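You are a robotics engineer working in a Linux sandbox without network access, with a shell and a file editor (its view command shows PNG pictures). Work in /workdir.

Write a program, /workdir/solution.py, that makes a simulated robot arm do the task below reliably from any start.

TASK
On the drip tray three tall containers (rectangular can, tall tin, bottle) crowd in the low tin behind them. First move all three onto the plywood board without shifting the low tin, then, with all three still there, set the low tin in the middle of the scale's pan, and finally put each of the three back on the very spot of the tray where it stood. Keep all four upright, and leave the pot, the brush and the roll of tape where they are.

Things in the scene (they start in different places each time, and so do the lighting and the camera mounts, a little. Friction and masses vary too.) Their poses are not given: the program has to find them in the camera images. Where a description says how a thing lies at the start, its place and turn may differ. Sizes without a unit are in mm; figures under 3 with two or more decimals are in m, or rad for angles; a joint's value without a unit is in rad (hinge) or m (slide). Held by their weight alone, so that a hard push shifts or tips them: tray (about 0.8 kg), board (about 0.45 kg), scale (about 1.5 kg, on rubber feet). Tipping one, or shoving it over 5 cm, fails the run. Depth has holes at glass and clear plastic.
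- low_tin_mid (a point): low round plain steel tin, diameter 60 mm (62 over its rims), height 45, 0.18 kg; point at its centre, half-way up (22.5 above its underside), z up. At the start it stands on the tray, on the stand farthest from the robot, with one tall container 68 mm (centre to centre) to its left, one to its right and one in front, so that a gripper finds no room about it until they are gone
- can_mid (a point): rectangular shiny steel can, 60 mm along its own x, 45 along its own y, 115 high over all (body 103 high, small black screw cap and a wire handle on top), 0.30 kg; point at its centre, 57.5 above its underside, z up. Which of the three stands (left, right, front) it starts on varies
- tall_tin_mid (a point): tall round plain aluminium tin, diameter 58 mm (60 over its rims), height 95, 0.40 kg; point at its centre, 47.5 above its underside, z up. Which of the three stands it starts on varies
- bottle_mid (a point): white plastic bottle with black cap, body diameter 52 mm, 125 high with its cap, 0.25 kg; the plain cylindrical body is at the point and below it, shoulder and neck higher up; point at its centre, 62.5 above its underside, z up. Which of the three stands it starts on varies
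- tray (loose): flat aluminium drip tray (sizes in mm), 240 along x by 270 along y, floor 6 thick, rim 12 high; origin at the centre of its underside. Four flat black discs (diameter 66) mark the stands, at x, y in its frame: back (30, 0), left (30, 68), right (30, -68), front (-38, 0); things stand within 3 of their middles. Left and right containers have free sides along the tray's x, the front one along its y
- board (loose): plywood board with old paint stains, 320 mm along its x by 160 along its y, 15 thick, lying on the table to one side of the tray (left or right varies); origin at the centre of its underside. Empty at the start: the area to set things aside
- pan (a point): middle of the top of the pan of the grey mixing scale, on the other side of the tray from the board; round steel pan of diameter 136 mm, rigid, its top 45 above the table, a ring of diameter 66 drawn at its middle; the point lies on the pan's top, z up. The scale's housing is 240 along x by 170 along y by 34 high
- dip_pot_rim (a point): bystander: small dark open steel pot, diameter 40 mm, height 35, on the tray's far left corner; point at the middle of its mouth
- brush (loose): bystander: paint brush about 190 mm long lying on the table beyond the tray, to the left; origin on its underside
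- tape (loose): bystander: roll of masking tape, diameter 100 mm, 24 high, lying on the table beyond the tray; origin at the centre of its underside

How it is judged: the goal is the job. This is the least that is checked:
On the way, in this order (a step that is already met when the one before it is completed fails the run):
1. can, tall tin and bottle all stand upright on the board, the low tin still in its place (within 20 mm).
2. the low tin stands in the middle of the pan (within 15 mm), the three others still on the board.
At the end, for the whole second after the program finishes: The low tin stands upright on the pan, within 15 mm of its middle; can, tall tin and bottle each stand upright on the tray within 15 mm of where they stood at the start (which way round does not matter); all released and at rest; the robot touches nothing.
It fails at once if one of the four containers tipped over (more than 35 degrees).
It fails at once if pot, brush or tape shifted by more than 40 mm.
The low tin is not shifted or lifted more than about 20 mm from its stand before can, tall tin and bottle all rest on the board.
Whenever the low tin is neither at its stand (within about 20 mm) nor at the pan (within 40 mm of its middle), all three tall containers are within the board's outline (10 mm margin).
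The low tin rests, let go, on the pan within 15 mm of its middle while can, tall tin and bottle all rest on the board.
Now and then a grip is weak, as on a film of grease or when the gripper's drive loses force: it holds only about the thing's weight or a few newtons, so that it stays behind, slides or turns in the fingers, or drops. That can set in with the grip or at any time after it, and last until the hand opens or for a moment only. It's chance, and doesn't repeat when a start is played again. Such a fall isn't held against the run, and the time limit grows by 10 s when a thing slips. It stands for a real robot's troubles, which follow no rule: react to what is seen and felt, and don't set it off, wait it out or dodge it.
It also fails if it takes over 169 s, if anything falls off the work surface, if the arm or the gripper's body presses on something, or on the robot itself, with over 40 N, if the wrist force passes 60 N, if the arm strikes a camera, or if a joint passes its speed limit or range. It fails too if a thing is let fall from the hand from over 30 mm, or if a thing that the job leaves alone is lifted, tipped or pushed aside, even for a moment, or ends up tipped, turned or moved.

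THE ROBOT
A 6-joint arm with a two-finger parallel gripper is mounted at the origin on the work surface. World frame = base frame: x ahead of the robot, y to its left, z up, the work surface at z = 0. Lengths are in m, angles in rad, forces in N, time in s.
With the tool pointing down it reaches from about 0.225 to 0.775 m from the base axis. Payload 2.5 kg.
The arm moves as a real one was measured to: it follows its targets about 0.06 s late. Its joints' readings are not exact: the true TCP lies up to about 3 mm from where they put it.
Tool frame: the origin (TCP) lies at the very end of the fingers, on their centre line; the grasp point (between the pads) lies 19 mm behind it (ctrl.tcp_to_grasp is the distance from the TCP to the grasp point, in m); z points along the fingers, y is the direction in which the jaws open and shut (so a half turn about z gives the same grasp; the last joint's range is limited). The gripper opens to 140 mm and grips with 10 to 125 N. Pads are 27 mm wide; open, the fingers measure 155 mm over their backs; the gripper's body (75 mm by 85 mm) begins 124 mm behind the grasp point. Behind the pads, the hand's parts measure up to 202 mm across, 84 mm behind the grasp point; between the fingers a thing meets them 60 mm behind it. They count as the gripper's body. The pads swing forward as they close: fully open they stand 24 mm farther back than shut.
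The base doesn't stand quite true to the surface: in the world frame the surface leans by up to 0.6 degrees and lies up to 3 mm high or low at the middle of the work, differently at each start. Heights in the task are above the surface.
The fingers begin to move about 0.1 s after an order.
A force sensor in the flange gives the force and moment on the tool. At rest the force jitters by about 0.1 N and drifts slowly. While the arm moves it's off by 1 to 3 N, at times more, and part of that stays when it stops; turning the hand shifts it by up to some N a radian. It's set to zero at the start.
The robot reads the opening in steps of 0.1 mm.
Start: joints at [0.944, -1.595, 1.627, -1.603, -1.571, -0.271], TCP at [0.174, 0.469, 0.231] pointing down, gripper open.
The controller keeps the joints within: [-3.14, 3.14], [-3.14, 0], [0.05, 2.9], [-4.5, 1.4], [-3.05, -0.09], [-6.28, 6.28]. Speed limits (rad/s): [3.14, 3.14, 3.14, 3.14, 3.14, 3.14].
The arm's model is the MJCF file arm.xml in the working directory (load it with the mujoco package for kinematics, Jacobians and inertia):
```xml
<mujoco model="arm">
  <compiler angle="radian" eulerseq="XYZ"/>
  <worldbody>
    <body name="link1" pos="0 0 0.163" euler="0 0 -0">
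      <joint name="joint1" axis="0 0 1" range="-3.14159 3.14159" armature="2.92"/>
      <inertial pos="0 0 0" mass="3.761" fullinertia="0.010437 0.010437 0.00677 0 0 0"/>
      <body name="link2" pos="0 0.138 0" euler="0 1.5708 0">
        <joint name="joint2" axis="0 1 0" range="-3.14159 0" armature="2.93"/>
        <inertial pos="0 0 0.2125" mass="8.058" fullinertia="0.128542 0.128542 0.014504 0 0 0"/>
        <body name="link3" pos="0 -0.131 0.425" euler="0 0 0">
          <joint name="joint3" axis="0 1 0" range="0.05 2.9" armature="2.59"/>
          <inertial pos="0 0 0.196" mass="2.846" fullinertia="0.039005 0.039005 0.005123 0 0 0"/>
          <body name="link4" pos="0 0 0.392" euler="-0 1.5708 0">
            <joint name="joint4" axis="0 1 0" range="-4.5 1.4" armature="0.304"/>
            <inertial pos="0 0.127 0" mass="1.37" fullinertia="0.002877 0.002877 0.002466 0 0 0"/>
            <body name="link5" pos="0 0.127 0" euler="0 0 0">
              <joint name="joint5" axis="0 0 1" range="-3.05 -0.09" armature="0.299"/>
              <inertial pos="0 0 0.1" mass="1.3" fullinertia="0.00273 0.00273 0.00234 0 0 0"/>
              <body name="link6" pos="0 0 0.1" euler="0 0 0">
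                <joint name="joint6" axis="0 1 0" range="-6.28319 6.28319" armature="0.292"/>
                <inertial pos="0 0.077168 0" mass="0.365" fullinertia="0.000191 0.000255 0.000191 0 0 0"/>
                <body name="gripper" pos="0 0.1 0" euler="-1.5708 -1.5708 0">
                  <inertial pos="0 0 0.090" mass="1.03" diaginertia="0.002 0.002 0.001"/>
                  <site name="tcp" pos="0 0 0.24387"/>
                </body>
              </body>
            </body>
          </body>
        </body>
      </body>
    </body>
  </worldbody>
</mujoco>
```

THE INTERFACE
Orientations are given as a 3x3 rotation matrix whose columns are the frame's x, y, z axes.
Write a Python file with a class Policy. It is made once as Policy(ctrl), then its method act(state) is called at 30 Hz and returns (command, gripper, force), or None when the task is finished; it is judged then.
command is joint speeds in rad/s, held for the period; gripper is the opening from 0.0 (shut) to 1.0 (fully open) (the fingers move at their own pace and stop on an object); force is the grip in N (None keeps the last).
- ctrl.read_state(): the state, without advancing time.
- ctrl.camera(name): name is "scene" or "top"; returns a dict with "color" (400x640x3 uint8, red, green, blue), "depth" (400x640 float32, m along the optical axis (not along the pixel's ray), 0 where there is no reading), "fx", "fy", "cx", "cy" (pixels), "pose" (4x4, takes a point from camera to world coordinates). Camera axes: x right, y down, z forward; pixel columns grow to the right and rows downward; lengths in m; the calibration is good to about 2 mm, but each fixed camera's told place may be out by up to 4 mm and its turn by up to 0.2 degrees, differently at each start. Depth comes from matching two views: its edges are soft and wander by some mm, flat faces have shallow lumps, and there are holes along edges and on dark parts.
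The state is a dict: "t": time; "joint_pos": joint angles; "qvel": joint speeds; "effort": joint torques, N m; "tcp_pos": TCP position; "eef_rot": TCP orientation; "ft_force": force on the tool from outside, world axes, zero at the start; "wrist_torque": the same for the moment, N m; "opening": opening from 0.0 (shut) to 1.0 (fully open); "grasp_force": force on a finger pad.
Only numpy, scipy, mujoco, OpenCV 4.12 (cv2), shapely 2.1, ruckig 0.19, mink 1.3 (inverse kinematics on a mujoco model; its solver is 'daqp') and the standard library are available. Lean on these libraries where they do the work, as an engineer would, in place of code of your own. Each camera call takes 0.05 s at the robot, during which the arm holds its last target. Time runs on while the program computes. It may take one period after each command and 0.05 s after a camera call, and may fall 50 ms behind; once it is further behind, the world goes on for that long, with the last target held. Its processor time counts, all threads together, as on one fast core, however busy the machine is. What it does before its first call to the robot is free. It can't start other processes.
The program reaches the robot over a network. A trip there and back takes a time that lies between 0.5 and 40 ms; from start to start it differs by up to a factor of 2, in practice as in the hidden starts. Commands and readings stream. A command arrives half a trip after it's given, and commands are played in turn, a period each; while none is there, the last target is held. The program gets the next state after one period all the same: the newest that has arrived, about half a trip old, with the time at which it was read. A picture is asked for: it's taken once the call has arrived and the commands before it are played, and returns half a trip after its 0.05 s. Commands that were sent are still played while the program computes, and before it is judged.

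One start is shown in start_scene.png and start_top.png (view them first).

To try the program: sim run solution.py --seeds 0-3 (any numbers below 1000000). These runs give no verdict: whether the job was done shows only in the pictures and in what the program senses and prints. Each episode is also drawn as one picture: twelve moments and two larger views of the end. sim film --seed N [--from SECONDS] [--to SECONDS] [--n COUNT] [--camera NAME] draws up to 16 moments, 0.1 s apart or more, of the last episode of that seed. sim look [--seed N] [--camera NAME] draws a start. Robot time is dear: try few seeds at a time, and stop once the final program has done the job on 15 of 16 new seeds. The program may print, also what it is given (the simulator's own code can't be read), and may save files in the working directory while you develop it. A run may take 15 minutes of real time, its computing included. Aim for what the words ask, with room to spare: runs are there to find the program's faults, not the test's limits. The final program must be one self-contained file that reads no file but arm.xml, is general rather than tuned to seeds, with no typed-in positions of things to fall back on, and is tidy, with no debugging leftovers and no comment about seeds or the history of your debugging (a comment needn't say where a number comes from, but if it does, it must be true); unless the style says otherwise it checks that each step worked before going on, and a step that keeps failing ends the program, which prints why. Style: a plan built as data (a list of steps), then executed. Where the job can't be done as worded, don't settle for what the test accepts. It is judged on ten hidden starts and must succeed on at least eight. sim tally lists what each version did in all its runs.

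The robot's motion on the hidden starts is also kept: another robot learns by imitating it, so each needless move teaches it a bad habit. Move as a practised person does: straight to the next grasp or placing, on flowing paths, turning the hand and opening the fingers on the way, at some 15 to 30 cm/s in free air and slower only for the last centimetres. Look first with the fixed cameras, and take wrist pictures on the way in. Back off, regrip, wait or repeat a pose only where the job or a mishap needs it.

```bash
cd /workdir; ls -la; cat arm.xml | head -5; sim --help; nproc
```

View /workdir/start_scene.png

View /workdir/start_top.png

```text
total 672
drwxr-xr-x  3 agent agent   4096 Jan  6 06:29 .
drwxr-xr-x 23 root  root    4096 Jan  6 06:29 ..
-rw-r--r--  1 agent agent   1910 Jan  1  1970 arm.xml
drwxr-xr-x  2 agent agent   4096 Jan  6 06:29 pics
-rw-r--r--  1 agent agent 343091 Jan  1  1970 start_scene.png
-rw-r--r--  1 agent agent 326292 Jan  1  1970 start_top.png
<mujoco model="arm">
  <compiler angle="radian" eulerseq="XYZ"/>
  <worldbody>
    <body name="link1" pos="0 0 0.163" euler="0 0 -0">
      <joint name="joint1" axis="0 0 1" range="-3.14159 3.14159" armature="2.92"/>
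usage: sim [-h] {run,look,film,tally} ...

positional arguments:
  {run,look,film,tally}

options:
  -h, --help            show this help message and exit
4
```

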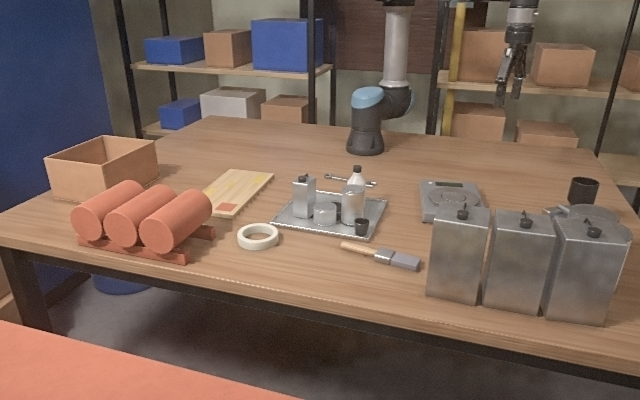

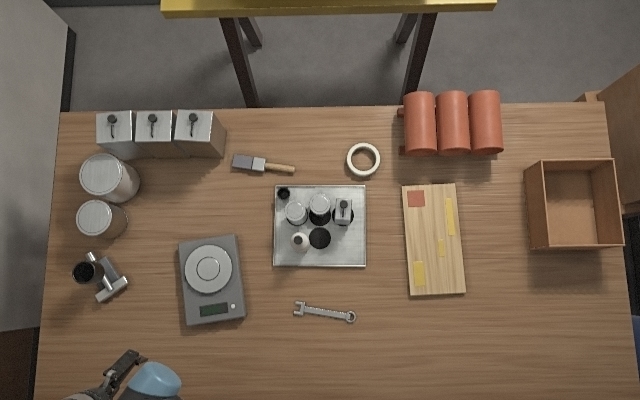

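```bash
cd /workdir; sim run --help; sim look --help; sim film --help; sim tally; ls pics; python -c "
import cv2
a=cv2.imread('start_top.png');b=cv2.imread('start_scene.png')
a=cv2.resize(a[150:290,240:400],None,fx=5,fy=5,interpolation=cv2.INTER_CUBIC);b=cv2.resize(b[130:270,250:410],None,fx=5,fy=5,interpolation=cv2.INTER_CUBIC)
cv2.imwrite('/tmp/z.png',cv2.hconcat([a,b]))"
```

View /tmp/z.png

```text
usage: sim run [-h] [--seeds SEEDS] [--film] program

positional arguments:
  program

options:
  -h, --help     show this help message and exit
  --seeds SEEDS
  --film
usage: sim look [-h] [--seed SEED] [--camera CAMERA]

options:
  -h, --help       show this help message and exit
  --seed SEED
  --camera CAMERA
usage: sim film [-h] [--seed SEED] [--from START] [--to STOP] [--n N]
                [--camera CAMERA]

options:
  -h, --help       show this help message and exit
  --seed SEED
  --from START
  --to STOP
  --n N
  --camera CAMERA
no runs yet
```

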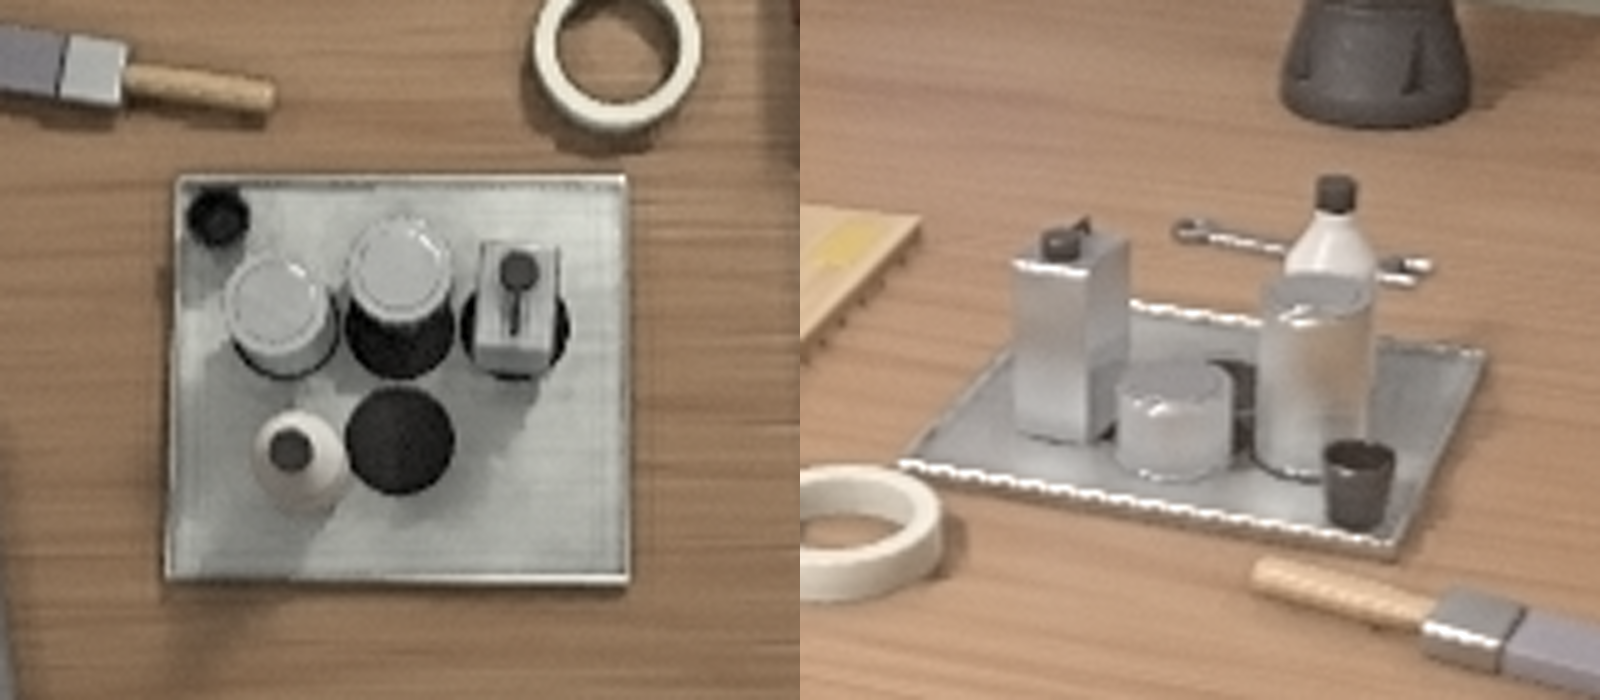

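```bash
cd /workdir; mkdir -p data; cat > grab.py <<'E'
import numpy as np, pickle, os, time
class Policy:
    def __init__(s, ctrl):
        s.c=ctrl
    def act(s, st):
        d={n:[s.c.camera(n) for _ in range(3)] for n in ('top','scene')}
        d['state']=st; d['t2g']=s.c.tcp_to_grasp
        k=len(os.listdir('data'))
        fn='data/%d_%d.pkl'%(time.time()*1000,os.getpid())
        pickle.dump(d,open(fn,'wb'))
        print(fn, st, [a for a in dir(s.c) if not a.startswith('_')])
        return None
E
sim run grab.py --seeds 0-3; ls data pics
```

```text
seed 0: ran (1.61 s)
  peaks (forces smoothed over 0.04 s; joint_speed as a share of its limit): {'wrist_N': 0.02, 'joint_speed': 0.0}
  printed:
    data/1799217027464_940.pkl {'t': 0.0, 'joint_pos': array([ 0.943692, -1.5945  ,  1.627212, -1.6035  , -1.5708  , -0.27132 ]), 'qvel': array([ 8.12461445e-04, -4.45352359e-04, -1.77282873e-03, -7.80940276e-04,
           -1.13147295e-03,  2.78632322e-06]), 'effort': array([ 9.81918853e-03, -2.27841821e+01, -2.37034759e+01, -2.66215601e+00,
           -1.73943129e-02,  9.60923278e-03]), 'tcp_pos': array([0.17416835, 0.46868936, 0.23119296]), 'eef_rot': array([[ 3.48325679e-01,  9.37373576e-01, -1.91187943e-06],
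           [ 9.37373576e-01, -3.48325679e-01, -8.89790234e-06],
           [-9.00661524e-06,  1.30722262e-06, -1.00000000e+00]]), 'ft_force': array([0., 0., 0.]), 'wrist_torque': array([-5.29362701e-05, -7.44830232e-04,  4.50555553e-04]), 'grasp_force': 0.0, 'opening': 1.0005} ['Unreachable', 'camera', 'read_state', 'tcp_to_grasp']
seed 1: ran (1.61 s)
  peaks (forces smoothed over 0.04 s; joint_speed as a share of its limit): {'wrist_N': 0.02, 'joint_speed': 0.0}
  printed:
    data/1799217027447_937.pkl {'t': 0.0, 'joint_pos': array([ 0.943704, -1.5945  ,  1.6272  , -1.603512, -1.5708  , -0.271296]), 'qvel': array([-0.00032333,  0.00038841, -0.0023006 ,  0.00054549,  0.00086585,
            0.00097176]), 'effort': array([-2.13625074e-01, -2.23967905e+01, -2.37155979e+01, -2.67704738e+00,
            3.28979770e-03,  2.23117340e-02]), 'tcp_pos': array([0.17416766, 0.46869826, 0.23120006]), 'eef_rot': array([[ 3.48336928e-01,  9.37369396e-01,  1.21712543e-05],
           [ 9.37369396e-01, -3.48336928e-01,  1.05357659e-05],
           [ 1.41156018e-05,  7.73896500e-06, -1.00000000e+00]]), 'ft_force': array([0., 0., 0.]), 'wrist_torque': array([0.00863301, 0.00575501, 0.00325301]), 'grasp_force': 0.0, 'opening': 1.0005} ['Unreachable', 'camera', 'read_state', 'tcp_to_grasp']
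seed 2: ran (1.61 s)
  peaks (forces smoothed over 0.04 s; joint_speed as a share of its limit): {'wrist_N': 0.02, 'joint_speed': 0.0}
  printed:
    data/1799217027439_938.pkl {'t': 0.0, 'joint_pos': array([ 0.943716, -1.5945  ,  1.627212, -1.6035  , -1.570812, -0.271284]), 'qvel': array([-0.00048874, -0.0007036 ,  0.00123007,  0.00023143,  0.00102447,
           -0.00121475]), 'effort': array([ 6.21779826e-02, -2.29335273e+01, -2.36981283e+01, -2.65841836e+00,
           -1.39489409e-02, -1.71970209e-02]), 'tcp_pos': array([0.17416044, 0.46869112, 0.23119296]), 'eef_rot': array([[ 3.48336928e-01,  9.37369396e-01,  7.80526418e-06],
           [ 9.37369396e-01, -3.48336928e-01, -1.59393451e-05],
           [-1.22221925e-05,  1.28686783e-05, -1.00000000e+00]]), 'ft_force': array([0., 0., 0.]), 'wrist_torque': array([-0.00013253,  0.00125419,  0.00094577]), 'grasp_force': 0.0, 'opening': 1.0005} ['Unreachable', 'camera', 'read_state', 'tcp_to_grasp']
seed 3: ran (1.62 s)
  peaks (forces smoothed over 0.04 s; joint_speed as a share of its limit): {'wrist_N': 0.02, 'joint_speed': 0.0}
  printed:
    data/1799217027454_939.pkl {'t': 0.0, 'joint_pos': array([ 0.943704, -1.5945  ,  1.6272  , -1.6035  , -1.570788, -0.271296]), 'qvel': array([-4.75723714e-04,  1.00107520e-03,  1.49377578e-03,  4.41066023e-05,
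            3.05367560e-04, -9.70307019e-04]), 'effort': array([ 2.72788413e-01, -2.30331754e+01, -2.37002228e+01, -2.62883280e+00,
            1.46365810e-02, -3.49113970e-03]), 'tcp_pos': array([0.1741619 , 0.46869734, 0.23119886]), 'eef_rot': array([[ 3.48336928e-01,  9.37369396e-01, -4.58710473e-06],
           [ 9.37369396e-01, -3.48336928e-01,  7.86043378e-06],
           [ 5.77027209e-06, -7.03789095e-06, -1.00000000e+00]]), 'ft_force': array([0., 0., 0.]), 'wrist_torque': array([-0.00679629,  0.00106449,  0.00518098]), 'grasp_force': 0.0, 'opening': 1.0005} ['Unreachable', 'camera', 'read_state', 'tcp_to_grasp']
4 run
data:
1799217027439_938.pkl
1799217027447_937.pkl
1799217027454_939.pkl
1799217027464_940.pkl

pics:
```

```bash
cd /workdir; cd data; mv *_940.pkl s0.pkl; mv *_937.pkl s1.pkl; mv *_938.pkl s2.pkl; mv *_939.pkl s3.pkl; cd ..; ls pics . ; cat > /tmp/v.py <<'E'
import pickle,cv2,numpy as np
np.set_printoptions(precision=4,suppress=True)
rows=[]
for s in range(4):
    d=pickle.load(open(f'data/s{s}.pkl','rb'))
    print(d['t2g'])
    for n in('top','scene'):
        c=d[n][0];print(n,c['fx'],c['fy'],c['cx'],c['cy']);print(c['pose'])
    rows.append(np.hstack([d['top'][0]['color'],d['scene'][0]['color']])[...,::-1])
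cv2.imwrite('/tmp/a.png',np.vstack(rows))
E
python /tmp/v.py
```

View /tmp/a.png

```text
.:
arm.xml
data
grab.py
pics
start_scene.png
start_top.png

pics:
0.0188
top 483.1237412658562 483.1237412658562 321.5052263627713 194.76168862660592
[[-0.0059 -0.9832  0.1823  0.406 ]
 [-1.      0.0066  0.0031 -0.0081]
 [-0.0043 -0.1823 -0.9832  1.4046]
 [ 0.      0.      0.      1.    ]]
scene 458.7906784401419 458.7906784401419 318.8152896826345 198.66281250144792
[[-0.3245  0.4191 -0.8479  1.6658]
 [ 0.9458  0.1551 -0.2854  0.3568]
 [ 0.0119 -0.8946 -0.4467  0.6046]
 [ 0.      0.      0.      1.    ]]
0.0188
top 483.1237412658562 483.1237412658562 321.5052263627713 194.76168862660592
[[-0.0199 -0.9833  0.181   0.4025]
 [-0.9998  0.0202 -0.0004  0.0104]
 [-0.0032 -0.1809 -0.9835  1.4266]
 [ 0.      0.      0.      1.    ]]
scene 458.7906784401419 458.7906784401419 318.8152896826345 198.66281250144792
[[-0.2984  0.3977 -0.8676  1.6722]
 [ 0.9544  0.1335 -0.2671  0.3385]
 [ 0.0097 -0.9077 -0.4194  0.5549]
 [ 0.      0.      0.      1.    ]]
0.0188
top 483.1237412658562 483.1237412658562 321.5052263627713 194.76168862660592
[[ 0.0147 -0.9823  0.1869  0.3979]
 [-0.9997 -0.0177 -0.0144  0.0176]
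 [ 0.0174 -0.1867 -0.9823  1.4268]
 [ 0.      0.      0.      1.    ]]
scene 458.7906784401419 458.7906784401419 318.8152896826345 198.66281250144792
[[-0.3263  0.4215 -0.8461  1.6846]
 [ 0.9451  0.1294 -0.3     0.3606]
 [-0.017  -0.8975 -0.4406  0.5916]
 [ 0.      0.      0.      1.    ]]
0.0188
top 483.1237412658562 483.1237412658562 321.5052263627713 194.76168862660592
[[ 0.0231 -0.9852  0.17    0.3995]
 [-0.9997 -0.0214  0.012   0.0065]
 [-0.0082 -0.1702 -0.9854  1.4243]
 [ 0.      0.      0.      1.    ]]
scene 458.7906784401419 458.7906784401419 318.8152896826345 198.66281250144792
[[-0.3191  0.428  -0.8456  1.6783]
 [ 0.9477  0.1374 -0.2881  0.3471]
 [-0.0071 -0.8933 -0.4494  0.598 ]
 [ 0.      0.      0.      1.    ]]
```

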